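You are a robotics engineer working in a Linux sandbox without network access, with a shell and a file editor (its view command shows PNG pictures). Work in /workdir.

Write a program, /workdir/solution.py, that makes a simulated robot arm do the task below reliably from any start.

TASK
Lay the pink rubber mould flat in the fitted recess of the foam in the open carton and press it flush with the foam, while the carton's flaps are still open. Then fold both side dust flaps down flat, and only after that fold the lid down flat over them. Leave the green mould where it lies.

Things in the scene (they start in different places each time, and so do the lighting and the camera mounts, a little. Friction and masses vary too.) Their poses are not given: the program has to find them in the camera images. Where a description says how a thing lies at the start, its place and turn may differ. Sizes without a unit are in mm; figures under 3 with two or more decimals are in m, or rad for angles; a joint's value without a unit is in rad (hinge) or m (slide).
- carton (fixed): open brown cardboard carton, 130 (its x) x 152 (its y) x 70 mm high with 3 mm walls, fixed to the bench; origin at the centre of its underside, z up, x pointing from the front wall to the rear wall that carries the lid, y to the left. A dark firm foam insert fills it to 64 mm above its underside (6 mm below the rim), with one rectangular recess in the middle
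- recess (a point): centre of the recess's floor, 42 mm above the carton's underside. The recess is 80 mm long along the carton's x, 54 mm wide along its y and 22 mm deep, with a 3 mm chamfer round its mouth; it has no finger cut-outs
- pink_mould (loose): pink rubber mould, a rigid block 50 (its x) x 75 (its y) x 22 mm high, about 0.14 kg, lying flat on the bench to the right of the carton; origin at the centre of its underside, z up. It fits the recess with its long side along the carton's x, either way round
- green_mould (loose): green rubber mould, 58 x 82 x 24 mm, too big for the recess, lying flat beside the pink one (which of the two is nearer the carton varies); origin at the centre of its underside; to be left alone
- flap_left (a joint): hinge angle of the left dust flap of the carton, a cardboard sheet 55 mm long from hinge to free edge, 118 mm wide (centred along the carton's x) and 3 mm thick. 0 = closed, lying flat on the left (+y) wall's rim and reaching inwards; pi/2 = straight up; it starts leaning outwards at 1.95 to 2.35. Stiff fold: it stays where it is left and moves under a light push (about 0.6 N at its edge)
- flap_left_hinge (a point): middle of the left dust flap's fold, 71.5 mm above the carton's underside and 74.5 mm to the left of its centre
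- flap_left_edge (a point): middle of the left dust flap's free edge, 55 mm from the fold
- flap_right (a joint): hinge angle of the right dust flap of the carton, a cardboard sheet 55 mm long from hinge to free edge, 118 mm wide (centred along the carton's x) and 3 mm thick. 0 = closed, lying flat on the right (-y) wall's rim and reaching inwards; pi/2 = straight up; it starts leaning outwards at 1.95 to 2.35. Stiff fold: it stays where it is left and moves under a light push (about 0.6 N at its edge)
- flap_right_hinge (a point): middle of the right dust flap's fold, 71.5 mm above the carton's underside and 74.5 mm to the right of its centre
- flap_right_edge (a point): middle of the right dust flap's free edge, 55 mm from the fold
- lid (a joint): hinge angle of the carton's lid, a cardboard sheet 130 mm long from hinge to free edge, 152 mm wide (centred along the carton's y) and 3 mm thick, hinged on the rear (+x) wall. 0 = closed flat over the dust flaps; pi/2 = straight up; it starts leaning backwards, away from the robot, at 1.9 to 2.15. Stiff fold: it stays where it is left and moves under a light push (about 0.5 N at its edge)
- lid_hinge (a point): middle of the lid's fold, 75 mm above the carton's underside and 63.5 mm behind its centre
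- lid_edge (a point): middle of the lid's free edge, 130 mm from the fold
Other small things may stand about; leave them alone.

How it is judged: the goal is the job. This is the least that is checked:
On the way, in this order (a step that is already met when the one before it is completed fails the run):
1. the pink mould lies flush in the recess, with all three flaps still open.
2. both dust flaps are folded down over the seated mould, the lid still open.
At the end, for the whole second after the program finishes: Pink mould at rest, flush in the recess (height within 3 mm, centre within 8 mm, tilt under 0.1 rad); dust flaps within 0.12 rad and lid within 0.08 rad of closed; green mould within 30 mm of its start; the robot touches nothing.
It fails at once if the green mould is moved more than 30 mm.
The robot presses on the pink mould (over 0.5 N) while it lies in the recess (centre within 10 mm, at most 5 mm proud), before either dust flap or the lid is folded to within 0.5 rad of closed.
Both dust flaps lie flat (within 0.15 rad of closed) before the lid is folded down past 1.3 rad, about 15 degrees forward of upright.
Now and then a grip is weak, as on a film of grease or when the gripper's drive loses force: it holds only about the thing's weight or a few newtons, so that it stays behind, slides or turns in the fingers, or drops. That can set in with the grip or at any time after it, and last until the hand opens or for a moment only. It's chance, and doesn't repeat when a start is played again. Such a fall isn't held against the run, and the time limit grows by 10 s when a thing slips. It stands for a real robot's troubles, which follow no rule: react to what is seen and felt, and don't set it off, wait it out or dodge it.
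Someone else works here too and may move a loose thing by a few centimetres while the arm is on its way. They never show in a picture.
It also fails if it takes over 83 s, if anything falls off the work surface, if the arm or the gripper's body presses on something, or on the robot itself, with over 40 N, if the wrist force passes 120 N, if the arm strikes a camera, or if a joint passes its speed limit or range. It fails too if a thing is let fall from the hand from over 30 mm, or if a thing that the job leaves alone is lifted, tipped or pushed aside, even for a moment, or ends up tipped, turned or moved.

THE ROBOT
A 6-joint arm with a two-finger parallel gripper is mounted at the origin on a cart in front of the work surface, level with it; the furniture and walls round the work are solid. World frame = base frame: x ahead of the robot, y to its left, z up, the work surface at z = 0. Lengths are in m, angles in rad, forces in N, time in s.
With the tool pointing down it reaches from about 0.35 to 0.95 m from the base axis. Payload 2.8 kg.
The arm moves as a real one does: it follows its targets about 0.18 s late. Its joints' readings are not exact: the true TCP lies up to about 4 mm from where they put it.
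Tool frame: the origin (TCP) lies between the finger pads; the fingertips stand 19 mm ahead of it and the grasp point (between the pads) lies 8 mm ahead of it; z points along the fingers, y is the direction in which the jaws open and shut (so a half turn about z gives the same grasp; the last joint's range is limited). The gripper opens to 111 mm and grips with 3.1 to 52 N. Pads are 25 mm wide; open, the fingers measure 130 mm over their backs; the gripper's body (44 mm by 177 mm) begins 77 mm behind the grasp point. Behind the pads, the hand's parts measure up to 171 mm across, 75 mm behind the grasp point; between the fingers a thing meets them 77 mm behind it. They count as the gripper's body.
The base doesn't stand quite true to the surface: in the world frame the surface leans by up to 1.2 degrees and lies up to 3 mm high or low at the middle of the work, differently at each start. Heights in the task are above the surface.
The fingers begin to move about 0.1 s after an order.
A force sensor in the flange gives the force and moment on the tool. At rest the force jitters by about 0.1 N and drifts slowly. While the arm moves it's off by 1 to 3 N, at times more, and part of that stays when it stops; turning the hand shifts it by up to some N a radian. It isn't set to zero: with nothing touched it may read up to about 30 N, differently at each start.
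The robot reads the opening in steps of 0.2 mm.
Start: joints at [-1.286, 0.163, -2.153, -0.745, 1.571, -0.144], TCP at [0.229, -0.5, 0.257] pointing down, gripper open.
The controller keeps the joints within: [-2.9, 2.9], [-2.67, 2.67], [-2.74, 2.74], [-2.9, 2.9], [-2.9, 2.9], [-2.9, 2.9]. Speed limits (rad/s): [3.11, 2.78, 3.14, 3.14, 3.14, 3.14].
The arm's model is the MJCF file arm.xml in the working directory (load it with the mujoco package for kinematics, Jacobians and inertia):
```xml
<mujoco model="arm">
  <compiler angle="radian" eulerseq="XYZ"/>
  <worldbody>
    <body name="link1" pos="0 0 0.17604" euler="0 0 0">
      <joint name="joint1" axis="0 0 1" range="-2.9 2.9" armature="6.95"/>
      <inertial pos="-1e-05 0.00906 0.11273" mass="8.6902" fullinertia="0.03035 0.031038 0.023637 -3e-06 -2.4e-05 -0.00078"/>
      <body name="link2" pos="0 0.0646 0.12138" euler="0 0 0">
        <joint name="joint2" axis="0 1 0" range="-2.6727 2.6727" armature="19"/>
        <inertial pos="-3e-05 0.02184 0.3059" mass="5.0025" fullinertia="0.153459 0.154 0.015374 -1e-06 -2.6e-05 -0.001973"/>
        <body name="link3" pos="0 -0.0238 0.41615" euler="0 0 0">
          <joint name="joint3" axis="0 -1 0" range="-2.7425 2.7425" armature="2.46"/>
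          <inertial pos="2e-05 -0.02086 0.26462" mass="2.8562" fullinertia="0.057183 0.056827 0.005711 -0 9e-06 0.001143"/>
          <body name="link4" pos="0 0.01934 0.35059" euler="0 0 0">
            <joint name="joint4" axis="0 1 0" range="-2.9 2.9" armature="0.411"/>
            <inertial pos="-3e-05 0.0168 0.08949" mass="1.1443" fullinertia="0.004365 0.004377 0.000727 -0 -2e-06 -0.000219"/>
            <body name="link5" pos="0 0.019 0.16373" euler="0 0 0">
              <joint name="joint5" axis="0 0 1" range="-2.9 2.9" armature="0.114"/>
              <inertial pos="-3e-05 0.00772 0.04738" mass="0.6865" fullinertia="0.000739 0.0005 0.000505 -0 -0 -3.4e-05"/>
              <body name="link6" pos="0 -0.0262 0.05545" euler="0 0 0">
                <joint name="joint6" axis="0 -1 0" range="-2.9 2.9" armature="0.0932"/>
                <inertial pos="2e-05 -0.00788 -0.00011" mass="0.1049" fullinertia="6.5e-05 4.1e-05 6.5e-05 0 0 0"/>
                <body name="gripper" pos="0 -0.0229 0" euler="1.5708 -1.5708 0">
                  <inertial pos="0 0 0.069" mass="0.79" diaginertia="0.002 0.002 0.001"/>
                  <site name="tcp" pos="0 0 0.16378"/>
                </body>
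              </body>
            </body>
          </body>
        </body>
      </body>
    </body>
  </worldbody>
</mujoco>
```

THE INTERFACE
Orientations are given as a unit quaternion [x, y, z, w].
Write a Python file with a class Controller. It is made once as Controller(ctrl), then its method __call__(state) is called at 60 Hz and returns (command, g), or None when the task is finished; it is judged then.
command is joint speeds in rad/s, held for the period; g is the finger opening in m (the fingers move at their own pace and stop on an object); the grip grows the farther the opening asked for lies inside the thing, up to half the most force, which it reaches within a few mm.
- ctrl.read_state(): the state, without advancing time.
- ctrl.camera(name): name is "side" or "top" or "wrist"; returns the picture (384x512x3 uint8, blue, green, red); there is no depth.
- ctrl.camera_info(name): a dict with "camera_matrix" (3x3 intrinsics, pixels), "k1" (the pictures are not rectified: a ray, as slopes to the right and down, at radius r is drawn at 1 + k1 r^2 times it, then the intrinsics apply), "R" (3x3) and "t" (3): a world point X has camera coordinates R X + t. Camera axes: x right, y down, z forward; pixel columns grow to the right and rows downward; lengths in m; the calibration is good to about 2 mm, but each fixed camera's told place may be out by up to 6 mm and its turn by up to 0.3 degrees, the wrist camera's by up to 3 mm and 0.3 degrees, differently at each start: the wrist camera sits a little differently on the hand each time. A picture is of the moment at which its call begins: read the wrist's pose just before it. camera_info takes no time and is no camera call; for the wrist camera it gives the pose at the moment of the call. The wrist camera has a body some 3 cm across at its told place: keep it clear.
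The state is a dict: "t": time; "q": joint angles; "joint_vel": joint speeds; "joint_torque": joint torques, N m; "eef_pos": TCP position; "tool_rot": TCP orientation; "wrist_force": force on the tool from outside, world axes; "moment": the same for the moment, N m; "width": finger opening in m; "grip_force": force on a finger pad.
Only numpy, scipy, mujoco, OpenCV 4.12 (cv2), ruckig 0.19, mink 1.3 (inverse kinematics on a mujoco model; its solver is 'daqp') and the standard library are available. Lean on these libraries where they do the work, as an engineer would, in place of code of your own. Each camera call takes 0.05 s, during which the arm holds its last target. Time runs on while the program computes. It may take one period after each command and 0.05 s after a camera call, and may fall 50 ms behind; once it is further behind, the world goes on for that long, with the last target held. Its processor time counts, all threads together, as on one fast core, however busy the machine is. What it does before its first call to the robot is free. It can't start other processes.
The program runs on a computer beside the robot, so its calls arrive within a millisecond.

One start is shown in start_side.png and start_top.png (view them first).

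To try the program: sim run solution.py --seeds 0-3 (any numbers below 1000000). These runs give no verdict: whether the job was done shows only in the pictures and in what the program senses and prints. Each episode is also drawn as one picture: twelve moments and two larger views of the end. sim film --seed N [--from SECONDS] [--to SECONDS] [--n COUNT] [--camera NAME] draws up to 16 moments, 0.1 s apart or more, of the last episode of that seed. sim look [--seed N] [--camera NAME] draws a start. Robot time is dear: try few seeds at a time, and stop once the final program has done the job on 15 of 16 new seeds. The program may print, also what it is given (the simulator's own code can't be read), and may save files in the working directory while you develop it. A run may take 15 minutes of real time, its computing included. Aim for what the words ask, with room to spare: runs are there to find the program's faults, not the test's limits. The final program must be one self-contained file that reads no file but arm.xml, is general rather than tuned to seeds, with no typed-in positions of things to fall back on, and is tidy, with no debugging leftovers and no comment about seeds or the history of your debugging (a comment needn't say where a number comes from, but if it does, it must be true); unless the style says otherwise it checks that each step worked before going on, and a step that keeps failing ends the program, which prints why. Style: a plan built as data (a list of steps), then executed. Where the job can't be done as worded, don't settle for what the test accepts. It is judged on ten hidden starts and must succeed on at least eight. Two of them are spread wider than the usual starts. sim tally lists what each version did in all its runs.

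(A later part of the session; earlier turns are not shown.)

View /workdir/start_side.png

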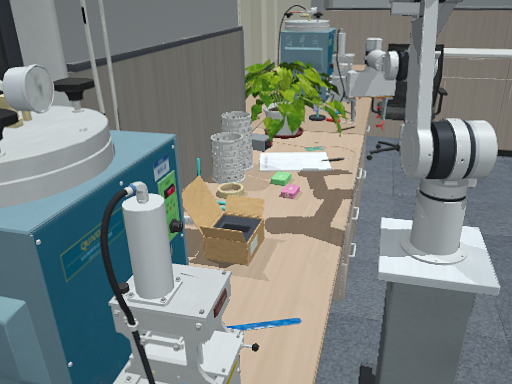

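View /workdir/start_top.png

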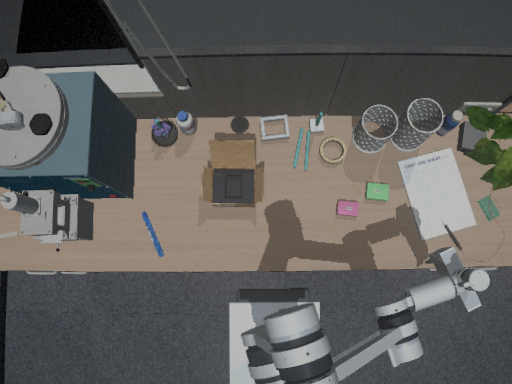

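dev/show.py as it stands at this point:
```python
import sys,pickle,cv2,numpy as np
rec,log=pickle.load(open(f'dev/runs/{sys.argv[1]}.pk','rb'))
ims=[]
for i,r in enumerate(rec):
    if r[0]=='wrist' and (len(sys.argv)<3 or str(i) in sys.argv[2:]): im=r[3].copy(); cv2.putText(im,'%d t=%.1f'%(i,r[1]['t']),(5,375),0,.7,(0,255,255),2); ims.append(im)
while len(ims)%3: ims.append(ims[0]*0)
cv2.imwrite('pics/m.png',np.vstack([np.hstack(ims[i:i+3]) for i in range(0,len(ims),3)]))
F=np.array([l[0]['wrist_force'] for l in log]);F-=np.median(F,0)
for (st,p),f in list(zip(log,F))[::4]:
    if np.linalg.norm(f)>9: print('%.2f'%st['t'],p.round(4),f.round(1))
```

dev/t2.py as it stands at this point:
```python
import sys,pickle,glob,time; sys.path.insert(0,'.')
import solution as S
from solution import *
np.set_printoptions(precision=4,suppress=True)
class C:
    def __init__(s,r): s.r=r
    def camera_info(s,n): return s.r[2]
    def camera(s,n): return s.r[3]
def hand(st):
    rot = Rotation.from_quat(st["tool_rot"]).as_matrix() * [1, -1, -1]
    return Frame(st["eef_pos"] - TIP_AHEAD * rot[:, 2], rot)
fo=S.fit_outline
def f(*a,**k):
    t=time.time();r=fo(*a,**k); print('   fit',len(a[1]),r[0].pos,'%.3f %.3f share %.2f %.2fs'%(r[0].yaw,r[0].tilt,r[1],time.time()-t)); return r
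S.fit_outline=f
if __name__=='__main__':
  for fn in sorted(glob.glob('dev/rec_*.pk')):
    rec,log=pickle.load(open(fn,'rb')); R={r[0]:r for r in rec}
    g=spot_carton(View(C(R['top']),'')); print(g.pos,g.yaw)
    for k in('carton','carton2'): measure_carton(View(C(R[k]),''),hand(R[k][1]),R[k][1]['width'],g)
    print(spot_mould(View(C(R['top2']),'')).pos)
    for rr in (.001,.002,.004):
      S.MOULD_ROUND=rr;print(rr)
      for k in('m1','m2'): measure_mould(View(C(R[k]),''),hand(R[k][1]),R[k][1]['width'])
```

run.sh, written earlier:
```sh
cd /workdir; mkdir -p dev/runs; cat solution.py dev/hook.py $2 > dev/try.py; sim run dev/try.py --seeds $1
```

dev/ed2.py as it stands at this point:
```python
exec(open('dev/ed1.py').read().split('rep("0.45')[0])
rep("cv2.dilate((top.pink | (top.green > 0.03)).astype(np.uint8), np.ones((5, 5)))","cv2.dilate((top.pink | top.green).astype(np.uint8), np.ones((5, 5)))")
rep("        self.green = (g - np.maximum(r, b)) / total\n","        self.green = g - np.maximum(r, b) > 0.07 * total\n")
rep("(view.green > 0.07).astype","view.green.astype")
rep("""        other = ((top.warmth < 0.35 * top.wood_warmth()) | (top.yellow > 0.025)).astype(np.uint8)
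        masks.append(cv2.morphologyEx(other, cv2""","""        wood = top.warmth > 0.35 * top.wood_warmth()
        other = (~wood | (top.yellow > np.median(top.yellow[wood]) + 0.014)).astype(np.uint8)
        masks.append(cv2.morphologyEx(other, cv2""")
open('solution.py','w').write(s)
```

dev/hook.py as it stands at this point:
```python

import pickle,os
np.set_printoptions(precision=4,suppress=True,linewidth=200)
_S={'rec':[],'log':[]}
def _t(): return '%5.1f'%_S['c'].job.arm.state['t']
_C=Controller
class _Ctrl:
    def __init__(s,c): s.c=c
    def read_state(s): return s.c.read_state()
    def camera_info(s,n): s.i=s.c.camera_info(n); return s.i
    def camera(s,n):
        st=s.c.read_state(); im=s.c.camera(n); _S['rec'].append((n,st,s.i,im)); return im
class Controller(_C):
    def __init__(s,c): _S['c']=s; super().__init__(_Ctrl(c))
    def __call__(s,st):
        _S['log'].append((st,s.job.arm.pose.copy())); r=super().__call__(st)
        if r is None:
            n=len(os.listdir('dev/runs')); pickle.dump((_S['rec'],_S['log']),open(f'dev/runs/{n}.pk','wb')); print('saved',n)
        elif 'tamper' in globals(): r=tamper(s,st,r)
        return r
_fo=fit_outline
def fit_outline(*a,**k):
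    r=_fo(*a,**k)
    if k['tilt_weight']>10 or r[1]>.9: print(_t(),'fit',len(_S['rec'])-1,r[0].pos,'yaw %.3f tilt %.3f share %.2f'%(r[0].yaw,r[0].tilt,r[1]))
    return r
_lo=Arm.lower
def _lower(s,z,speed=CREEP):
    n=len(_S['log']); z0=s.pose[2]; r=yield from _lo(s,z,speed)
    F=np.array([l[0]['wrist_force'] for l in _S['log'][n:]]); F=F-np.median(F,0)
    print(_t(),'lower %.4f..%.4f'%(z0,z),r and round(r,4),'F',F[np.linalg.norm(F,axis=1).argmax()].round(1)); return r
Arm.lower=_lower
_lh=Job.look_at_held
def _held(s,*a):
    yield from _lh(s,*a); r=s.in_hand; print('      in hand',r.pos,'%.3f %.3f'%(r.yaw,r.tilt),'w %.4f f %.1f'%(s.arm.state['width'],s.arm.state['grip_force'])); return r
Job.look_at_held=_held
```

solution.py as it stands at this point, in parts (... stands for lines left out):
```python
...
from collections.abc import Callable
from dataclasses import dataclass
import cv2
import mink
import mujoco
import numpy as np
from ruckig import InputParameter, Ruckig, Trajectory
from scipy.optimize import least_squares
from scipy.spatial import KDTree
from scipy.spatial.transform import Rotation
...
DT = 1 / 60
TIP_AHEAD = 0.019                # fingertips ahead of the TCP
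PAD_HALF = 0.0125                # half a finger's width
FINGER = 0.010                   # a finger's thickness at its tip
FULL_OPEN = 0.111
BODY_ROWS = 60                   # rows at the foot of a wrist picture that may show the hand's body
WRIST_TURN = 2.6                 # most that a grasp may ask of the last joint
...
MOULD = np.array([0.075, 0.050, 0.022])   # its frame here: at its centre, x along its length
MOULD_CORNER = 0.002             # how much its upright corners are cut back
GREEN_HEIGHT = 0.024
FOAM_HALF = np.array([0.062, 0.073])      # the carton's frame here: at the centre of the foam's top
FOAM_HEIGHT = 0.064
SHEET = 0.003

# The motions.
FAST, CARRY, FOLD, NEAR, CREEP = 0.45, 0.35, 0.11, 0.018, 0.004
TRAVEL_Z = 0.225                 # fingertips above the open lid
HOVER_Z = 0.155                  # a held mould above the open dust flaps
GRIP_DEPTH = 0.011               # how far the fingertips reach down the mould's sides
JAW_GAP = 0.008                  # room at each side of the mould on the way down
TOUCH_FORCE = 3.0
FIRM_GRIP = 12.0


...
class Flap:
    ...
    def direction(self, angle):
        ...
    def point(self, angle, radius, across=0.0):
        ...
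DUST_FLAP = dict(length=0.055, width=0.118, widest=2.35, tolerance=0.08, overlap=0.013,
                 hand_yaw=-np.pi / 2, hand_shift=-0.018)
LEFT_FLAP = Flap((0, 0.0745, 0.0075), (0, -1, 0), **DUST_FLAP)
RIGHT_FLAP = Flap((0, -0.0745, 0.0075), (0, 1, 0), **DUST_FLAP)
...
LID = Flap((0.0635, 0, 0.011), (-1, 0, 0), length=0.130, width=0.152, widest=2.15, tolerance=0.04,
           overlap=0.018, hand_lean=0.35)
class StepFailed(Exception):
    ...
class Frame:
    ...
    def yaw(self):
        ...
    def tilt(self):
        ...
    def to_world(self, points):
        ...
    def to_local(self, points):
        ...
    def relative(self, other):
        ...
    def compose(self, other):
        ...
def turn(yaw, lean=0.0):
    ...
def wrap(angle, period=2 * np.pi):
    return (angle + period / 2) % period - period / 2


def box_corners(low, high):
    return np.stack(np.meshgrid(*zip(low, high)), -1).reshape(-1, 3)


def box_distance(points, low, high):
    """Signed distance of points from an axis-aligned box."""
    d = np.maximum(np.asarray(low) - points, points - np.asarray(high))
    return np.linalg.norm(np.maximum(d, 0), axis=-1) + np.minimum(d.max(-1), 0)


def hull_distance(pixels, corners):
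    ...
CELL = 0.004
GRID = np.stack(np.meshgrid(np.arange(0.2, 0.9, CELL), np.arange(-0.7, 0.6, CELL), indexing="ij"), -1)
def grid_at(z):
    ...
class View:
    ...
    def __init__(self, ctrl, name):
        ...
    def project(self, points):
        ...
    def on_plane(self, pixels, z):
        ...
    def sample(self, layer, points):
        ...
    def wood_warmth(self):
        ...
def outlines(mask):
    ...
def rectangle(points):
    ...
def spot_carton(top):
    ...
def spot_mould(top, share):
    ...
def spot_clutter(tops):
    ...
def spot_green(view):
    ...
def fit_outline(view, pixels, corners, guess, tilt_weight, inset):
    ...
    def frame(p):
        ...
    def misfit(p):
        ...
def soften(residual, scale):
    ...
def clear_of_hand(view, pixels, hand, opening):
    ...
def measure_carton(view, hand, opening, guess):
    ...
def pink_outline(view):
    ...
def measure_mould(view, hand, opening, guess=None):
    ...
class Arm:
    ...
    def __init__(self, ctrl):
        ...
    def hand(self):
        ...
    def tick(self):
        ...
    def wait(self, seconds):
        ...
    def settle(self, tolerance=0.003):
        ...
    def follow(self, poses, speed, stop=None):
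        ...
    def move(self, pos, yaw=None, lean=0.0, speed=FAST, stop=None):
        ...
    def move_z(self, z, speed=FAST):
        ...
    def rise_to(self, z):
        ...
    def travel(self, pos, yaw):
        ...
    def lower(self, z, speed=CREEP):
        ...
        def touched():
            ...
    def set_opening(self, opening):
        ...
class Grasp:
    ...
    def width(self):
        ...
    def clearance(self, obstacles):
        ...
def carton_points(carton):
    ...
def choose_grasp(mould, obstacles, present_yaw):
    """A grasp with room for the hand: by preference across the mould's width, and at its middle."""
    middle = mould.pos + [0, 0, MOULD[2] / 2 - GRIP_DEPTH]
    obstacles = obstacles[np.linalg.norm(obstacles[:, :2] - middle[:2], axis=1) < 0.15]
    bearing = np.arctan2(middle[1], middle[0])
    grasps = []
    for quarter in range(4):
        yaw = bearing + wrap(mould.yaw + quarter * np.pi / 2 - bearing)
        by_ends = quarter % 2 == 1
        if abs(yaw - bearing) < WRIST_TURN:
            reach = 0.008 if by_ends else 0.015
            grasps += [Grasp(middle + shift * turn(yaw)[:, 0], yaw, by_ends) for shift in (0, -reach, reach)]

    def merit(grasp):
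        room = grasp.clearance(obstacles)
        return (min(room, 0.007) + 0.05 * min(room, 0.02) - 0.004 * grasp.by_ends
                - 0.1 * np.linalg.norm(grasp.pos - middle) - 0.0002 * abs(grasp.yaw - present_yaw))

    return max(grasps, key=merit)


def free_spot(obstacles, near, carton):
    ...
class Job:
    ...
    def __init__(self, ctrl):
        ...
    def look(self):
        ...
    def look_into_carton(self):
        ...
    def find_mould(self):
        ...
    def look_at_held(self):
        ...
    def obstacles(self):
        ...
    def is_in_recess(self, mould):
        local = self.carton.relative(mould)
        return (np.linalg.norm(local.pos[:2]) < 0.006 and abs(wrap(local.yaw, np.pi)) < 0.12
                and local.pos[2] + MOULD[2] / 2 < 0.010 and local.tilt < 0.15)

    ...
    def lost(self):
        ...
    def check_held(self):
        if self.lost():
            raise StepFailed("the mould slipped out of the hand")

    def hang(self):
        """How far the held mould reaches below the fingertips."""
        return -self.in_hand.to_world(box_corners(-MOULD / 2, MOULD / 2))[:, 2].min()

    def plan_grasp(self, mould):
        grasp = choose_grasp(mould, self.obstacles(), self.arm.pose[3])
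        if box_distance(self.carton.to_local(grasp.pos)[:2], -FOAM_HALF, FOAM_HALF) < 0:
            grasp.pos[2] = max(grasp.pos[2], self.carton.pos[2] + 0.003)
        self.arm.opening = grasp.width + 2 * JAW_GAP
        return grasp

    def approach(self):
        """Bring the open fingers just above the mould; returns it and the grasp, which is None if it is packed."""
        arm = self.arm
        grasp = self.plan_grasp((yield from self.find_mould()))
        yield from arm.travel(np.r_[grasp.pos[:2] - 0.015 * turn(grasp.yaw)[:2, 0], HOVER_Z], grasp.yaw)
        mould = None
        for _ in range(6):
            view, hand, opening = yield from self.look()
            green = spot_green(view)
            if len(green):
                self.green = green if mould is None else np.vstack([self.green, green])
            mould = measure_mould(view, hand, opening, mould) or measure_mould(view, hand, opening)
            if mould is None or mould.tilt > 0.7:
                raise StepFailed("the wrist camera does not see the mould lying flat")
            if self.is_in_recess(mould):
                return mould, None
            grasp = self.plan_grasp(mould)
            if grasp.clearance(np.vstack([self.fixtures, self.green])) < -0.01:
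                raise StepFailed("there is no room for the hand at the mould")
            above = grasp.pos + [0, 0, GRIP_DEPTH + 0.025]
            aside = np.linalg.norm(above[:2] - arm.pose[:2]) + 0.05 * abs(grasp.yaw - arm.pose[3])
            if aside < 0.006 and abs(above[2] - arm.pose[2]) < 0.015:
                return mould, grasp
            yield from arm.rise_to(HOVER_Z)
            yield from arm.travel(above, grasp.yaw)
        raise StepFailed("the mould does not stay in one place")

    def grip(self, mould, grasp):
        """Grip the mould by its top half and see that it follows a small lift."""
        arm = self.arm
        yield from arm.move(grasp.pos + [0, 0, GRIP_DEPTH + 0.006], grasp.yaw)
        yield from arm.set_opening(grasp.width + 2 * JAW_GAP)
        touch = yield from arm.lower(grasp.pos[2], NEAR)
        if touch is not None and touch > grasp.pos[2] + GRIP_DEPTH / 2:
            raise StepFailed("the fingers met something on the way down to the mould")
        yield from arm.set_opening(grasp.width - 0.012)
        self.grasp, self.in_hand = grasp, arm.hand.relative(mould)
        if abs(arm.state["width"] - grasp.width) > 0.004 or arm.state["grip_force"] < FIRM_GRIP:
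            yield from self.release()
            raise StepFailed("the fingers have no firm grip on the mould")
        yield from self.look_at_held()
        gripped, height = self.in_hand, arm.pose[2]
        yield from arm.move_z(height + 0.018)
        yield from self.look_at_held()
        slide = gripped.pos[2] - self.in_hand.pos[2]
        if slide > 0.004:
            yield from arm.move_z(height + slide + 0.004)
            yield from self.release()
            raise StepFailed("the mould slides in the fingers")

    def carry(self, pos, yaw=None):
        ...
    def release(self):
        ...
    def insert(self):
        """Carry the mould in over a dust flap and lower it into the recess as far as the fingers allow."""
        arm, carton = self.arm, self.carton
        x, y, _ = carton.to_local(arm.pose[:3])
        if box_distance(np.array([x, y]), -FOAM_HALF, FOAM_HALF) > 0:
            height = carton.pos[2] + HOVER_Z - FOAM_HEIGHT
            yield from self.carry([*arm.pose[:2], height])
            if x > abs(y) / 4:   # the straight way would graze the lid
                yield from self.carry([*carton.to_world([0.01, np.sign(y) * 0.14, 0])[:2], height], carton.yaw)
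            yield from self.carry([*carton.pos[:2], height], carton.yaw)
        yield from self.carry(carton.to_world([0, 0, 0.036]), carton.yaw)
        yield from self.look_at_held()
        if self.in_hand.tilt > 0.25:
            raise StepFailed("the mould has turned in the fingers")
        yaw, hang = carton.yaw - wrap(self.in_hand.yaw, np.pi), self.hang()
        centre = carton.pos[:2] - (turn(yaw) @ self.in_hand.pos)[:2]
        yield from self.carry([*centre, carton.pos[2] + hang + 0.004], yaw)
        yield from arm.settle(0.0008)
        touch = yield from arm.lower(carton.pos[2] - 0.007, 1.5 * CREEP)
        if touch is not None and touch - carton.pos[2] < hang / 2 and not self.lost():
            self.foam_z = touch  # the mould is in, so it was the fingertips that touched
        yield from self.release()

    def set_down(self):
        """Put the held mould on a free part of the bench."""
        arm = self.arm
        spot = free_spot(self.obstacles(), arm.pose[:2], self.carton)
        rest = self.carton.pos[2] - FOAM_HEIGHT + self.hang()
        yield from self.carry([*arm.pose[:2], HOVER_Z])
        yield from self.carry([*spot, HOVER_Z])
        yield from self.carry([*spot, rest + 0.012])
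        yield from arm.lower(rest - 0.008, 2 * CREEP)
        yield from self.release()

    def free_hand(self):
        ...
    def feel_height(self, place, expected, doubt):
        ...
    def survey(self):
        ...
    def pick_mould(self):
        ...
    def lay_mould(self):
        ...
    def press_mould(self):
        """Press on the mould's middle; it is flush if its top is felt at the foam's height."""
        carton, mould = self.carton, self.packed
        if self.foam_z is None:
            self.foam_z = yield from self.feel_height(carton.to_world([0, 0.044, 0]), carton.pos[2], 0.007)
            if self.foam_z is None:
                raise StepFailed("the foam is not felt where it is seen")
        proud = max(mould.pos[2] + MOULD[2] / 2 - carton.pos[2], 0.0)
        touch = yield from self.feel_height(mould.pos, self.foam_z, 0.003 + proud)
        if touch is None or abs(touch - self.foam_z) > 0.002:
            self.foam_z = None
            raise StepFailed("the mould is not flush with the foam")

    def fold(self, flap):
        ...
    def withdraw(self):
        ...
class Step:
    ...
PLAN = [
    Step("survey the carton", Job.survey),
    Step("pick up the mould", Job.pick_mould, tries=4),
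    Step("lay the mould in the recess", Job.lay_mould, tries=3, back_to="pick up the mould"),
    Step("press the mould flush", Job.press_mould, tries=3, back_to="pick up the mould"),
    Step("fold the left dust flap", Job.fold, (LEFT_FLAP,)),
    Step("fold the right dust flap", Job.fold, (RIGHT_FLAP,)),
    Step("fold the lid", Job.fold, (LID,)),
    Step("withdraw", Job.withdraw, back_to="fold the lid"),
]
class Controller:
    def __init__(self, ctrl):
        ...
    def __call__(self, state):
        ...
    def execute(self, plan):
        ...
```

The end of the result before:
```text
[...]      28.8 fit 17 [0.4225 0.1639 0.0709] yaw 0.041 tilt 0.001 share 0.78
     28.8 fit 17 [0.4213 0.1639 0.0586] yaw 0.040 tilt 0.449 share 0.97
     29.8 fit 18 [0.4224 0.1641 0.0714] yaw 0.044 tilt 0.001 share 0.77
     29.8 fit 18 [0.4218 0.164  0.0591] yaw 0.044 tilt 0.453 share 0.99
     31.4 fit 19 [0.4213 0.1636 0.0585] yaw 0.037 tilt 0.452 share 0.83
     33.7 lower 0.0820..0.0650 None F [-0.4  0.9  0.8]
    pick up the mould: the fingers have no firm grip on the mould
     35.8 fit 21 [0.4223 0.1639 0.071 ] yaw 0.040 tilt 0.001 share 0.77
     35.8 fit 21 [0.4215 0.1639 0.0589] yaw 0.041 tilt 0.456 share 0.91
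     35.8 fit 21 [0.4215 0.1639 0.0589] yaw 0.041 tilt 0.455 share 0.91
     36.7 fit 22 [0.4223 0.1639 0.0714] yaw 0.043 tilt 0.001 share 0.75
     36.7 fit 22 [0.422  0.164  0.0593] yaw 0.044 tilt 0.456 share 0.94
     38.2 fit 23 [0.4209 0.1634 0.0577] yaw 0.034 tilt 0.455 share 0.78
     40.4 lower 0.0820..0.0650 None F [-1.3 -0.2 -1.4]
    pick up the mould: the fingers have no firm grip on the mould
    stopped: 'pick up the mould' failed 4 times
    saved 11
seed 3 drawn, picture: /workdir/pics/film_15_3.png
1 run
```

```bash
cd /workdir; python dev/show.py 10 15 16 17 >/dev/null; cp pics/m.png pics/m2.png; python dev/show.py 11 9 10 11 > /dev/null; python -c "
import cv2,numpy as np
cv2.imwrite('pics/m.png',np.vstack([cv2.imread('pics/m2.png'),cv2.imread('pics/m.png')]))
import pickle
for n,a,b in((10,10.3,11.6),(10,25.5,26.6),(11,19.7,20.8)):
  rec,log=pickle.load(open(f'dev/runs/{n}.pk','rb'));print()
  for st,p in log[::4]:
    if a<st['t']<b: print('%.2f'%st['t'],p.round(4),round(st['width'],4),round(st['grip_force'],1),st['wrist_force'].round(1))
"
```

View /workdir/pics/m.png

```text

10.33 [ 0.444  -0.3542  0.0024  0.5253  0.    ] 0.0504 26.0 [ -0.4  -0.9 -11.3]
10.40 [ 0.444  -0.3542  0.0024  0.5253  0.    ] 0.0504 26.0 [ -0.7  -1.1 -11.4]
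10.52 [ 0.444  -0.3542  0.003   0.5253  0.    ] 0.0504 22.1 [ -0.9  -1.2 -10.8]
10.58 [ 0.444  -0.3542  0.0069  0.5253  0.    ] 0.0504 21.8 [ -0.8  -1.6 -10.7]
10.65 [ 0.444  -0.3542  0.0132  0.5253  0.    ] 0.0504 21.8 [ -1.1  -1.2 -10.5]
10.72 [ 0.444  -0.3542  0.0186  0.5253  0.    ] 0.0504 21.8 [ -0.   -0.8 -13.2]
10.78 [ 0.444  -0.3542  0.0204  0.5253  0.    ] 0.0504 21.8 [ -1.3  -1.  -13.8]
10.85 [ 0.444  -0.3542  0.0204  0.5253  0.    ] 0.0504 21.8 [ -1.3  -1.8 -12.6]
10.92 [ 0.444  -0.3542  0.0204  0.5253  0.    ] 0.0502 21.8 [ -0.5  -1.8 -11.2]
10.98 [ 0.444  -0.3542  0.0204  0.5253  0.    ] 0.0502 21.8 [ -0.4  -1.4 -12. ]
11.05 [ 0.444  -0.3542  0.0204  0.5253  0.    ] 0.0499 21.7 [ -0.5  -1.1 -11.9]
11.12 [ 0.444  -0.3542  0.0204  0.5253  0.    ] 0.0458 0.0 [ -0.9  -0.9 -10.4]
11.18 [ 0.444  -0.3542  0.0204  0.5253  0.    ] 0.0399 0.0 [ -0.5  -1.3 -10.5]
11.30 [ 0.444  -0.3542  0.0204  0.5253  0.    ] 0.0381 0.0 [ -0.9  -1.  -10. ]
11.37 [ 0.444  -0.3542  0.0204  0.5253  0.    ] 0.0381 0.0 [ -0.7  -1.6 -10.2]
11.43 [ 0.444  -0.3542  0.0204  0.5253  0.    ] 0.0381 0.0 [ -1.   -0.9 -10.1]
11.50 [ 0.444  -0.3542  0.0204  0.5253  0.    ] 0.0381 0.0 [ -1.2  -1.9 -10.2]
11.57 [ 0.444  -0.3542  0.0204  0.5253  0.    ] 0.0381 0.0 [ -1.2  -1.7 -10.6]

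25.55 [ 0.5327  0.0209  0.0665 -0.2086  0.    ] 0.0659 0.0 [ -1.1  -2.  -10.2]
25.62 [ 0.5327  0.0209  0.0665 -0.2086  0.    ] 0.0646 0.0 [ -0.8  -2.1 -10.5]
25.68 [ 0.5327  0.0209  0.0665 -0.2086  0.    ] 0.0585 0.0 [ -0.8  -1.8 -10.5]
25.75 [ 0.5327  0.0209  0.0665 -0.2086  0.    ] 0.0506 0.2 [ -1.1  -1.8 -10. ]
25.82 [ 0.5327  0.0209  0.0665 -0.2086  0.    ] 0.0427 0.8 [ -0.5  -2.6 -10.6]
25.88 [ 0.5327  0.0209  0.0665 -0.2086  0.    ] 0.041 22.4 [-2.3 -0.  -4.1]
25.95 [ 0.5327  0.0209  0.0665 -0.2086  0.    ] 0.041 22.4 [-2.5  0.1 -4.5]
26.02 [ 0.5327  0.0209  0.0665 -0.2086  0.    ] 0.0401 17.0 [0.3 1.5 7.2]
26.08 [ 0.5327  0.0209  0.0665 -0.2086  0.    ] 0.0405 6.4 [-0.1 -1.7 -4.1]
26.15 [ 0.5327  0.0209  0.0665 -0.2086  0.    ] 0.0447 0.2 [  0.3  -2.6 -10.8]
26.22 [ 0.5327  0.0209  0.0665 -0.2086  0.    ] 0.0519 0.0 [ -0.4  -2.3 -10.8]
26.28 [ 0.5327  0.0209  0.0665 -0.2086  0.    ] 0.0565 0.0 [ -0.1  -2.2 -10.7]
26.35 [ 0.5327  0.0209  0.0666 -0.2086  0.    ] 0.0576 0.0 [ -0.2  -2.6 -10.5]
26.42 [ 0.5327  0.0209  0.0685 -0.2086  0.    ] 0.0578 0.0 [ -0.3  -2.1 -10.5]
26.48 [ 0.5327  0.0209  0.0749 -0.2086  0.    ] 0.058 0.0 [ -0.1  -2.4 -10.1]
26.55 [ 0.5327  0.0209  0.084  -0.2086  0.    ] 0.058 0.0 [ -0.6  -3.  -11.9]

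19.71 [0.4212 0.1646 0.065  0.037  0.    ] 0.0659 0.0 [ 2.8 -0.1  0.2]
19.77 [0.4212 0.1646 0.065  0.037  0.    ] 0.0659 0.0 [ 2.9 -0.4  0.5]
19.84 [0.4212 0.1646 0.065  0.037  0.    ] 0.0633 0.0 [2.9 0.2 0.5]
19.91 [0.4212 0.1646 0.065  0.037  0.    ] 0.0565 0.0 [2.8 0.2 0.5]
19.98 [0.4212 0.1646 0.065  0.037  0.    ] 0.0486 1.5 [1.8 2.2 1.2]
20.04 [0.4212 0.1646 0.065  0.037  0.    ] 0.0416 11.8 [-0.4 24.7  3.8]
20.11 [0.4212 0.1646 0.065  0.037  0.    ] 0.0392 14.5 [-0.8 29.9  4.3]
20.18 [0.4212 0.1646 0.065  0.037  0.    ] 0.0385 15.1 [-0.7 31.2  4.9]
20.24 [0.4212 0.1646 0.065  0.037  0.    ] 0.039 12.2 [-0.5 24.9  3.6]
20.31 [0.4212 0.1646 0.065  0.037  0.    ] 0.0445 2.9 [-1.1  6.3  0.2]
20.38 [0.4212 0.1646 0.065  0.037  0.    ] 0.0517 0.0 [1.8 0.7 0.1]
20.44 [0.4212 0.1646 0.065  0.037  0.    ] 0.0565 0.0 [1.9 0.9 0.1]
20.51 [0.4212 0.1646 0.0651 0.037  0.    ] 0.0576 0.0 [1.9 0.8 0.5]
20.57 [0.4212 0.1646 0.067  0.037  0.    ] 0.0578 0.0 [2.1 0.7 0. ]
20.64 [0.4212 0.1646 0.0734 0.037  0.    ] 0.058 0.0 [2.  1.  0.2]
20.71 [0.4212 0.1646 0.0825 0.037  0.    ] 0.058 0.0 [ 2.  -0.3 -0.2]
20.77 [0.4212 0.1646 0.0906 0.037  0.    ] 0.058 0.0 [ 1.7 -0.4 -1.5]
```

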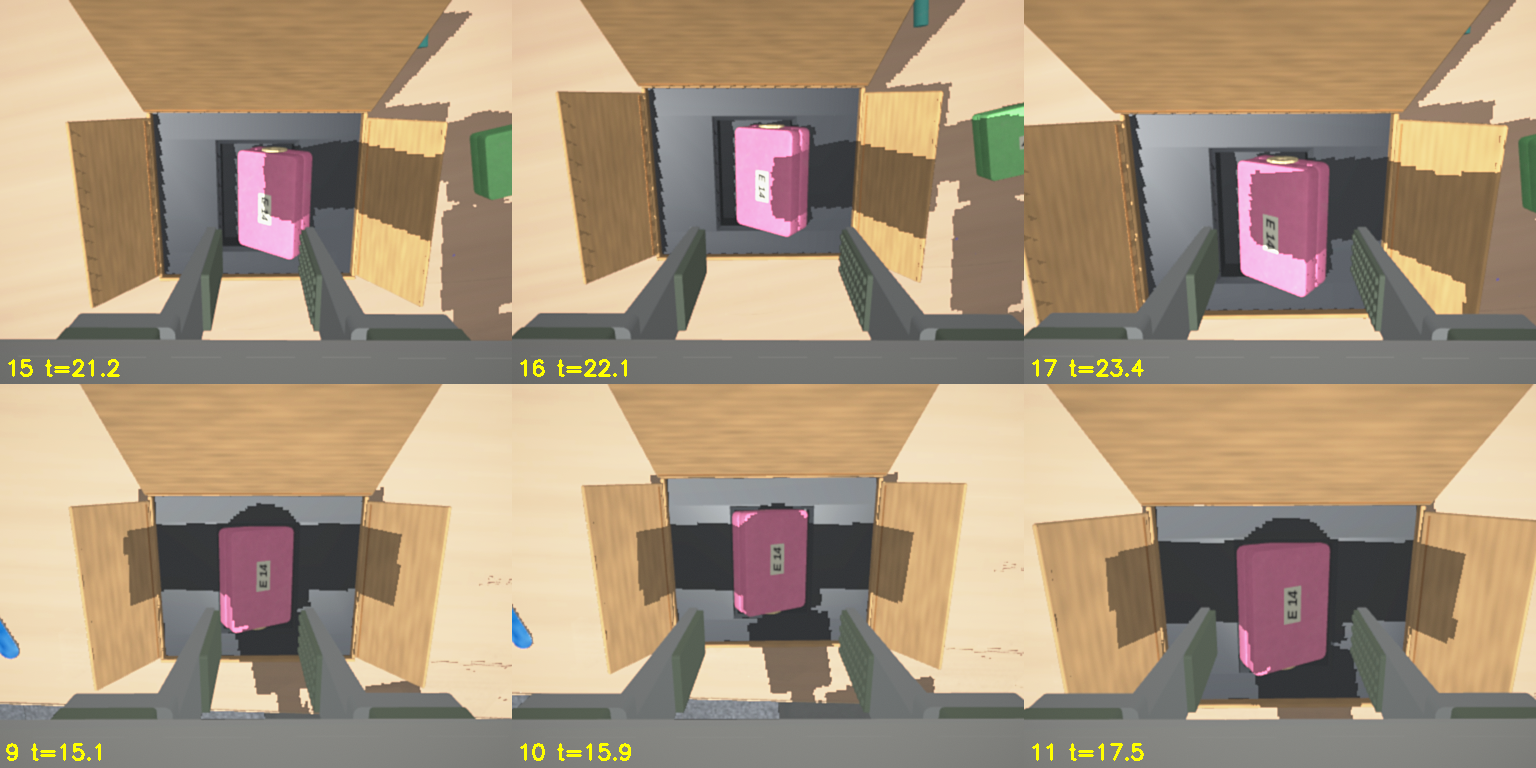

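```bash
cd /workdir; cat > dev/ed5.py <<'E'
exec(open('dev/ed1.py').read().split('rep("0.45')[0])
rep('''    """A grasp with room for the hand: by preference across the mould's width, and at its middle."""
    middle = mould.pos + [0, 0, MOULD[2] / 2 - GRIP_DEPTH]
''','''    """A grasp on upright faces with room for the hand: by preference across the mould's width, at its middle."""
    downhill = np.r_[mould.rot[:2, 2], 0] * np.sign(mould.rot[2, 2])
    middle = mould.pos + [0, 0, MOULD[2] / 2 - GRIP_DEPTH] - 0.02 * downhill
''')
rep('''        return (min(room, 0.007) + 0.05 * min(room, 0.02) - 0.004 * grasp.by_ends
''','''        slant = abs(mould.rot[2, 0 if grasp.by_ends else 1])
        return (min(room, 0.007) + 0.05 * min(room, 0.02) - 0.004 * grasp.by_ends - 0.15 * max(slant - 0.15, 0)
''')
rep("mould.tilt > 0.7","mould.tilt > 0.9")
rep('''    def plan_grasp(self''','''    def carry_height(self):
        """Height of the fingertips at which the held mould clears the dust flaps."""
        return self.carton.pos[2] + LEFT_FLAP.hinge[2] + LEFT_FLAP.length + 0.018 + self.hang()

    def plan_grasp(self''')
rep("height = carton.pos[2] + HOVER_Z - FOAM_HEIGHT\n","height = self.carry_height()\n")
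rep('''        yield from self.carry([*arm.pose[:2], HOVER_Z])
        yield from self.carry([*spot, HOVER_Z])''','''        yield from self.carry([*arm.pose[:2], self.carry_height()])
        yield from self.carry([*spot, self.carry_height()])''')
rep("# a held mould above the open dust flaps","# fingertips above the open dust flaps")
rep('''            above = grasp.pos + [0, 0, GRIP_DEPTH + 0.025]
''','''            above = np.r_[grasp.pos[:2], top_of(mould) + 0.025]
''')
rep("yield from arm.move(grasp.pos + [0, 0, GRIP_DEPTH + 0.006], grasp.yaw)","yield from arm.move([*grasp.pos[:2], top_of(mould) + 0.006], grasp.yaw)")
rep("and local.pos[2] + MOULD[2] / 2 < 0.010 and","and top_of(local) < 0.010 and")
rep("proud = max(mould.pos[2] + MOULD[2] / 2 - carton","proud = max(top_of(mould) - carton")
rep('''def box_distance''','''def top_of(mould):
    return mould.to_world(box_corners(-MOULD / 2, MOULD / 2))[:, 2].max()


def box_distance''')
open('solution.py','w').write(s)
E
python dev/ed5.py; sed -i "s/if k\['tilt_weight'\]>10 or r\[1\]>.9/if r[1]>.85/" dev/hook.py
bash dev/run.sh 2 dev/tam_b.py > dev/b.txt;  bash dev/run.sh 3 dev/tam_c.py > dev/c.txt; bash dev/run.sh 4 dev/tam_d.py > dev/d.txt; cat dev/[bcd].txt | uniq -w 14
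```

```text
seed 2: ran (69.18 s, 0.11 s of it while the program computed)
  peaks (forces smoothed over 0.04 s; joint_speed as a share of its limit): {'wrist_N': 16.72, 'joint_speed': 0.65}; upsets: ['pink_mould was moved 19 mm at 5.8 s']
  printed:
      3.1 fit 1 [0.5375 0.0325 0.0635] yaw -0.201 tilt 0.000 share 1.00
      6.3 fit 4 [ 0.4444 -0.3539  0.0018] yaw 0.521 tilt 0.001 share 1.00
      7.8 fit 5 [ 0.444  -0.3543  0.0024] yaw 0.525 tilt 0.003 share 0.99
      9.9 lower 0.0195..0.0024 None F [-0.2  1.  -1.5]
     10.3 fit 6 [ 0.4445 -0.3559  0.0034] yaw 0.524 tilt 0.005 share 0.98
          in hand [-0.0007 -0.0012  0.0006] -0.001 0.004 w 0.0504 f 26.0
     11.1 fit 7 [ 0.4454 -0.3572  0.023 ] yaw 0.523 tilt 0.011 share 0.97
          in hand [-0.0007 -0.0012  0.0006] -0.001 0.006 w 0.0504 f 26.0
     13.2 TAMPER -0.004261941097893734 -0.13080967467411547 0.08949785995071079
    lay the mould in the recess: the mould slipped out of the hand
     14.0 fit 9 [0.5219 0.0021 0.0728] yaw -0.344 tilt 0.001 share 1.00
     15.8 fit 10 [0.5252 0.0004 0.073 ] yaw -0.340 tilt 0.003 share 1.00
     17.0 fit 11 [ 0.5252 -0.      0.0719] yaw -0.340 tilt 0.004 share 0.99
     19.1 lower 0.0890..0.0719 None F [ 0.  -1.5 -1.3]
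     19.5 fit 12 [ 0.5265 -0.0012  0.0708] yaw -0.339 tilt 0.005 share 0.99
          in hand [-0.0015 -0.0012 -0.0015] -1.571 0.004 w 0.0745 f 26.0
     20.2 fit 13 [ 0.5258 -0.0021  0.0892] yaw -0.338 tilt 0.006 share 0.99
          in hand [-0.0015 -0.0013 -0.0017] -1.569 0.004 w 0.0745 f 26.0
     25.4 lower 0.0244..0.0044 0.0078 F [-5.3  0.5 18.8]
     27.2 fit 15 [0.4057 0.0544 0.0058] yaw -0.343 tilt 0.000 share 1.00
     29.0 fit 16 [0.4016 0.0583 0.0047] yaw -0.341 tilt 0.001 share 0.96
     30.4 fit 17 [0.4027 0.0578 0.0075] yaw -0.343 tilt 0.002 share 0.99
     32.4 lower 0.0245..0.0075 None F [ 0.1 -0.2  1.4]
     32.8 fit 18 [0.4022 0.0569 0.0078] yaw -0.347 tilt 0.001 share 0.99
          in hand [-0.0008 -0.0012  0.0001] -0.003 0.001 w 0.0504 f 26.0
     33.6 fit 19 [0.4037 0.0568 0.0262] yaw -0.348 tilt 0.005 share 0.98
          in hand [-0.0008 -0.0012 -0.0002] -0.004 0.002 w 0.0504 f 26.0
     36.0 fit 20 [0.5383 0.0315 0.1023] yaw -0.206 tilt 0.004 share 0.99
          in hand [-0.0005 -0.0011  0.0014] -0.006 0.003 w 0.0504 f 26.0
     40.5 lower 0.0772..0.0565 0.0653 F [-4.8 -1.  11.9]
     42.1 fit 21 [0.5356 0.0323 0.0529] yaw -0.191 tilt 0.002 share 0.99
     45.8 lower 0.0698..0.0617 0.0649 F [-4.   0.1  7.7]
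     52.5 lower 0.0783..0.0703 0.0745 F [-0.2 -0.3  5.4]
     58.5 lower 0.0783..0.0703 0.0731 F [-3.3  1.9  5.3]
     66.8 lower 0.0818..0.0738 0.0771 F [-0.7  0.1  6.7]
    done: the mould is packed and the carton is closed
    saved 12
seed 2 drawn, picture: /workdir/pics/film_16_2.png
1 run
seed 3: ran (70.83 s, 0.58 s of it while the program computed)
  peaks (forces smoothed over 0.04 s; joint_speed as a share of its limit): {'wrist_N': 18.74, 'joint_speed': 0.64}; upsets: ['pink_mould was moved 25 mm at 0.9 s']
  printed:
      3.4 fit 1 [0.4199 0.1636 0.062 ] yaw 0.047 tilt 0.001 share 1.00
      6.4 fit 4 [ 0.3611 -0.2318  0.001 ] yaw 0.102 tilt 0.001 share 0.99
      8.0 fit 5 [ 0.361  -0.2326  0.0018] yaw 0.102 tilt 0.002 share 0.98
     10.1 lower 0.0189..0.0018 None F [ 0.7  0.5 -1.1]
     10.5 fit 6 [ 0.3615 -0.234   0.0045] yaw 0.104 tilt 0.004 share 0.95
          in hand [-0.0002 -0.0012  0.0024] 0.001 0.004 w 0.0504 f 26.0
     11.2 fit 7 [ 0.3629 -0.2353  0.0239] yaw 0.104 tilt 0.009 share 0.97
          in hand [-0.0002 -0.0012  0.0024] 0.001 0.006 w 0.0504 f 26.0
     13.4 TAMPER -0.008932255669212713 -0.04832616007890102 0.09007734792656182
    lay the mould in the recess: the mould slipped out of the hand
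     15.0 fit 9 [0.4207 0.1645 0.0588] yaw 0.036 tilt 0.438 share 0.95
     17.0 fit 10 [0.4227 0.1639 0.0585] yaw 0.035 tilt 0.442 share 1.00
     18.4 fit 11 [0.4231 0.1634 0.0577] yaw 0.028 tilt 0.446 share 0.98
     20.6 lower 0.0849..0.0650 None F [1.2 0.7 0.6]
     21.0 fit 12 [0.4238 0.1631 0.0577] yaw 0.032 tilt 0.446 share 0.99
          in hand [-0.0089 -0.0015 -0.0072] -1.566 0.445 w 0.0745 f 26.0
     21.7 fit 13 [0.424  0.1628 0.0761] yaw 0.032 tilt 0.448 share 0.99
          in hand [-0.0091 -0.0014 -0.008 ] -1.566 0.446 w 0.0745 f 25.9
     27.5 lower 0.0394..0.0194 0.0245 F [-1.3 -0.6  6.3]
     29.2 fit 15 [0.3579 0.5315 0.0079] yaw 0.032 tilt 0.002 share 0.99
     30.9 fit 16 [0.3561 0.5319 0.0059] yaw 0.030 tilt 0.001 share 1.00
     32.3 fit 17 [0.3562 0.5316 0.0072] yaw 0.033 tilt 0.003 share 0.93
     34.3 lower 0.0243..0.0072 None F [-0.5  1.1 -0.7]
     34.7 fit 18 [0.3565 0.5307 0.0099] yaw 0.034 tilt 0.004 share 0.94
          in hand [-0.0003 -0.0012  0.0022] 0.001 0.002 w 0.0504 f 26.0
     35.5 fit 19 [0.3575 0.5318 0.0296] yaw 0.034 tilt 0.009 share 0.94
          in hand [-0.0002 -0.0012  0.0023] 0.002 0.004 w 0.0504 f 26.0
     38.6 fit 20 [0.4216 0.1629 0.104 ] yaw 0.052 tilt 0.010 share 0.94
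          in hand [ 0.0002 -0.0012  0.0035] 0.004 0.006 w 0.0504 f 26.0
     42.6 lower 0.0738..0.0550 0.0618 F [-8.4 -2.5 13.5]
     44.2 fit 21 [0.4184 0.1648 0.0491] yaw 0.048 tilt 0.003 share 1.00
     47.5 lower 0.0658..0.0588 0.0617 F [-4.4 -1.2  8.6]
     54.1 lower 0.0748..0.0668 0.0705 F [ 0.4 -0.5  5.2]
     60.1 lower 0.0748..0.0668 0.0699 F [-3.9  0.8  7.9]
     68.4 lower 0.0783..0.0703 0.0733 F [-2.2  0.   7.1]
    done: the mould is packed and the carton is closed
    saved 13
seed 3 drawn, picture: /workdir/pics/film_17_3.png
1 run
seed 4: ran (49.01 s, 0.69 s of it while the program computed)
  peaks (forces smoothed over 0.04 s; joint_speed as a share of its limit): {'wrist_N': 13.17, 'joint_speed': 0.61}
  printed:
      3.7 fit 1 [0.5098 0.2154 0.0648] yaw -0.202 tilt 0.000 share 1.00
      6.9 fit 4 [ 0.5512 -0.2426  0.0082] yaw -0.568 tilt 0.001 share 1.00
      8.4 fit 5 [ 0.5512 -0.2434  0.0102] yaw -0.571 tilt 0.002 share 0.99
     10.6 lower 0.0273..0.0102 None F [ 1.2 -0.7 -0. ]
     11.0 fit 6 [ 0.5502 -0.2442  0.0089] yaw -0.561 tilt 0.084 share 0.92
          in hand [-0.0011 -0.001  -0.0017] 0.011 0.083 w 0.0504 f 26.0
     11.9 fit 7 [ 0.5516 -0.2452  0.0287] yaw -0.559 tilt 0.087 share 0.92
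          in hand [-0.0009 -0.001  -0.0015] 0.013 0.082 w 0.0504 f 26.0
     15.3 TAMPER 0.005132535158786437 0.0014634275578625786 0.0682881771053043
     15.7 fit 8 [0.5083 0.2162 0.0478] yaw -0.200 tilt 0.089 share 0.89
          in hand [-0.0037 -0.     -0.0549] 0.003 0.086 w 0.0484 f 0.0
    lay the mould in the recess: the mould slipped out of the hand
     17.1 fit 10 [0.5099 0.2168 0.0472] yaw -0.217 tilt 0.273 share 0.99
     17.9 fit 11 [0.5108 0.2161 0.0508] yaw -0.203 tilt 0.002 share 0.99
     18.7 fit 12 [0.512  0.2163 0.0522] yaw -0.202 tilt 0.001 share 1.00
     22.6 lower 0.0728..0.0578 0.0675 F [-7.  -2.8 10.7]
     26.1 lower 0.0715..0.0645 0.0676 F [-7.5 -2.3 10.8]
     32.8 lower 0.0805..0.0725 0.0765 F [-3.7 -1.9  6.6]
     38.5 lower 0.0805..0.0725 0.0768 F [-1.8 -5.   6.9]
     46.7 lower 0.0840..0.0760 0.0803 F [-5.4 -0.8  6.1]
    done: the mould is packed and the carton is closed
    saved 14
seed 4 drawn, picture: /workdir/pics/film_18_4.png
1 run
```

```bash
cd /workdir; cat > dev/t7.py <<'E'
import sys,pickle; sys.path.insert(0,'.'); sys.path.insert(0,'dev')
from t2 import C,hand
from solution import *
ims=[]
for n,k in [(14,6),(6,8),(13,18)]:
    r=pickle.load(open(f'dev/runs/{n}.pk','rb'))[0][k]; v=View(C(r),''); h=hand(r[1]); px=clear_of_hand(v,pink_outline(v),h,r[1]['width']).astype(int)
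    m=measure_mould(v,h,r[1]['width']); im=r[3].copy(); im[px[:,1],px[:,0]]=(0,255,0); ims.append(cv2.resize(im[150:345,185:345],None,fx=3.3,fy=3.3,interpolation=0))
cv2.imwrite('pics/m.png',np.hstack(ims))
E
python dev/t7.py
```

View /workdir/pics/m.png

View /workdir/pics/film_17_3.png

```text
   fit 286 [ 0.5502 -0.2442  0.007 ] -0.569 0.004 share 0.81 0.10s
   fit 286 [ 0.5502 -0.2442  0.0089] -0.561 0.084 share 0.92 0.17s
   fit 286 [ 0.5502 -0.2442  0.0089] -0.561 0.084 share 0.92 0.16s
   fit 286 [ 0.5502 -0.2442  0.0089] -0.561 0.084 share 0.92 0.16s
   fit 286 [ 0.5502 -0.2442  0.0089] -0.561 0.084 share 0.92 0.14s
   fit 329 [0.521  0.1742 0.0983] 0.143 0.004 share 0.86 0.09s
   fit 329 [0.5212 0.174  0.1007] 0.136 0.090 share 0.98 0.08s
   fit 329 [0.5212 0.174  0.1007] 0.136 0.089 share 0.98 0.08s
   fit 329 [0.5212 0.174  0.1007] 0.136 0.090 share 0.98 0.08s
   fit 329 [0.5212 0.174  0.1007] 0.136 0.090 share 0.98 0.08s
   fit 233 [0.3565 0.5307 0.0099] 0.034 0.002 share 0.94 0.05s
```

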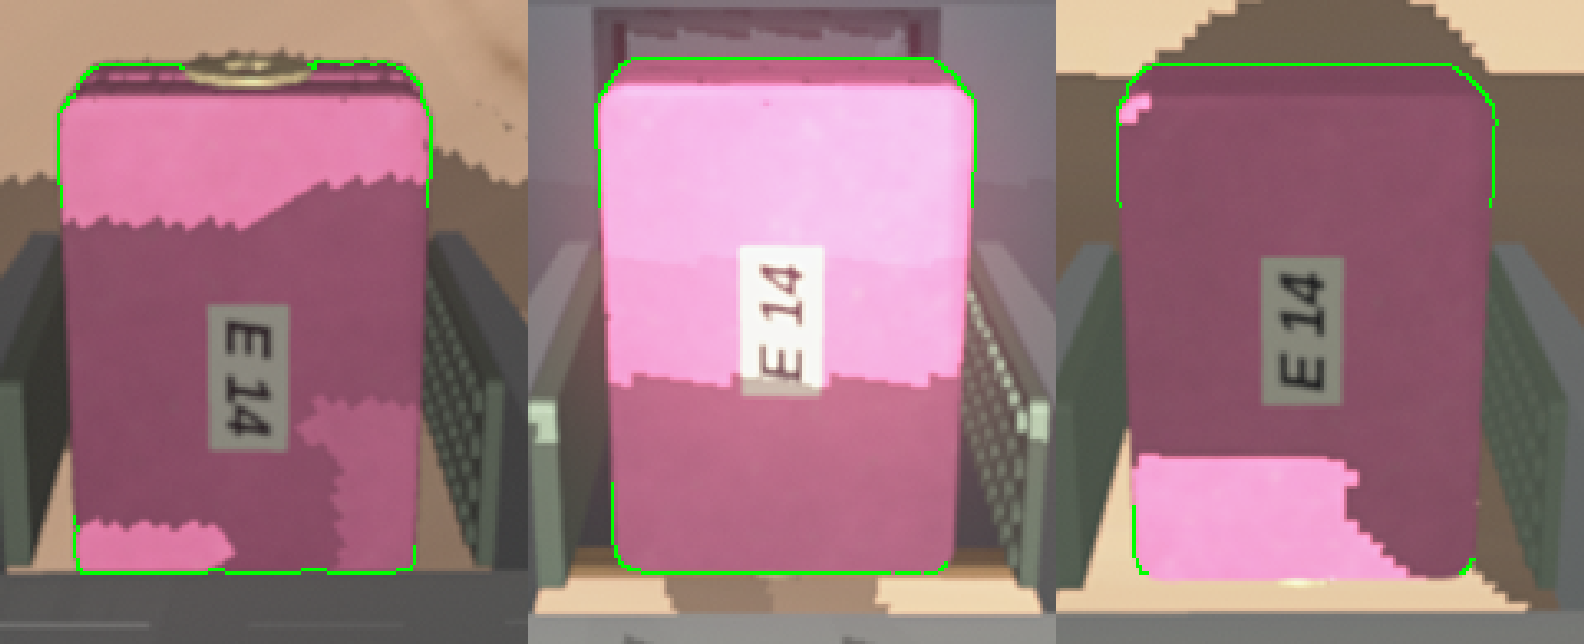

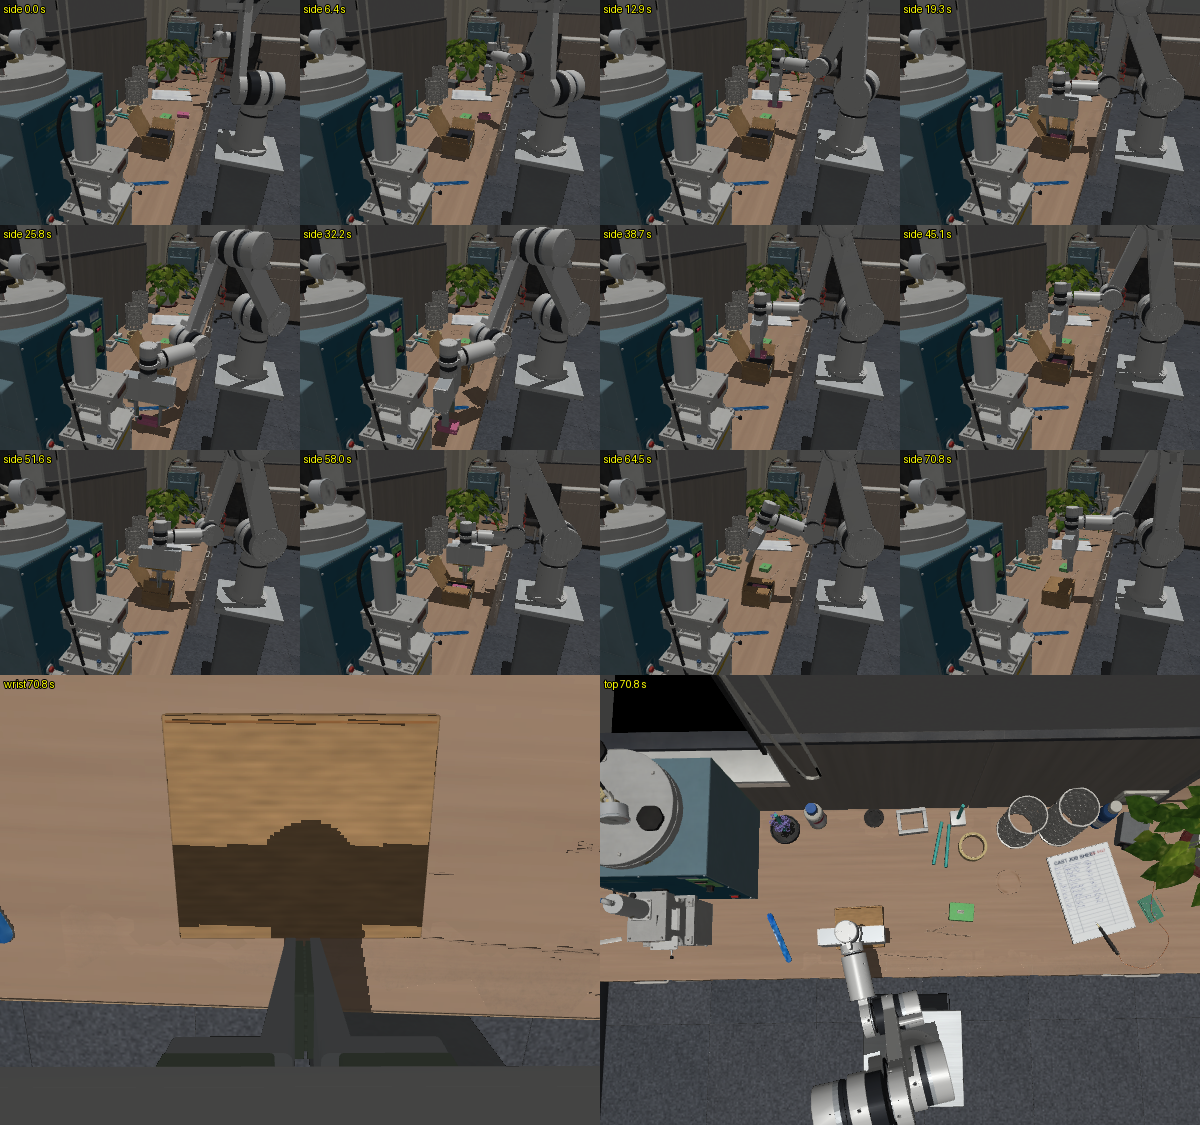

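```bash
cd /workdir; cat > dev/t8.py <<'E'
import sys,pickle; sys.path.insert(0,'.'); sys.path.insert(0,'dev')
from t2 import C,hand,fo
import solution as S
from solution import *
S.fit_outline=fo
D=[]
for n in (0,1,2,3,4,5,6,7,8,9,12,14):
    rec=pickle.load(open(f'dev/runs/{n}.pk','rb'))[0]; g=[]
    for k in (4,5,6):
        r=rec[k]; v=View(C(r),''); h=hand(r[1]); px=clear_of_hand(v,pink_outline(v),h,r[1]['width']); m=measure_mould(v,h,r[1]['width'])
        g.append((v,px,Frame(m.pos,turn(m.yaw))))
    D.append(g)
for L,W,bev,ins in [(75,50,0,.2),(75,50,1,.2),(75,50,2,.2),(75,50,1,0),(75,50,1.5,.4),(74,50,0,.2),(74,50,0,.4),(74,50,1,.3),(73,50,0,.3)]:
    h=np.array([L,W,22])/2e3; b=bev/1e3+1e-6
    c=np.vstack([box_corners(-h+d,h-d) for d in np.array([[.002,0,b],[0,.002,b],[.002+b,b,0],[b,.002+b,0]])])
    Z=[];R=[]
    for g in D:
        z=[];r=[]
        for v,px,m in g:
            f,s=fo(v,px,c,m,300,ins); z.append(f.pos[2]*1e3); r.append(np.abs(hull_distance(px,v.project(f.to_world(c)))+ins).mean())
        Z.append(z);R.append(r)
    Z=np.array(Z); print(L,W,bev,ins,'z',Z.mean(0).round(1),'sd',(Z-Z[:,1:2]).std(0).round(1),'res',np.mean(R,0).round(2))
E
python dev/t8.py
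```

```text
75 50 0 0.2 z [7.8 8.6 8.9] sd [1.2 0.  1.4] res [0.37 0.44 0.42]
75 50 1 0.2 z [ 9.1 10.  10. ] sd [1.2 0.  1.4] res [0.36 0.39 0.42]
75 50 2 0.2 z [10.4 11.4 11.2] sd [1.2 0.  1.8] res [0.35 0.38 0.48]
75 50 1 0 z [7.4 9.3 9.5] sd [1.2 0.  1.3] res [0.34 0.38 0.41]
75 50 1.5 0.4 z [11.4 11.4 11. ] sd [1.2 0.  1.7] res [0.37 0.39 0.46]
74 50 0 0.2 z [10.1  9.9  9.5] sd [1.1 0.  1. ] res [0.32 0.39 0.41]
74 50 0 0.4 z [11.8 10.6  9.9] sd [1.1 0.  1.1] res [0.32 0.39 0.41]
74 50 1 0.3 z [12.2 11.6 10.9] sd [1.1 0.  1.2] res [0.32 0.37 0.41]
73 50 0 0.3 z [13.  11.3 10.3] sd [1.  0.  1.1] res [0.34 0.47 0.44]
```

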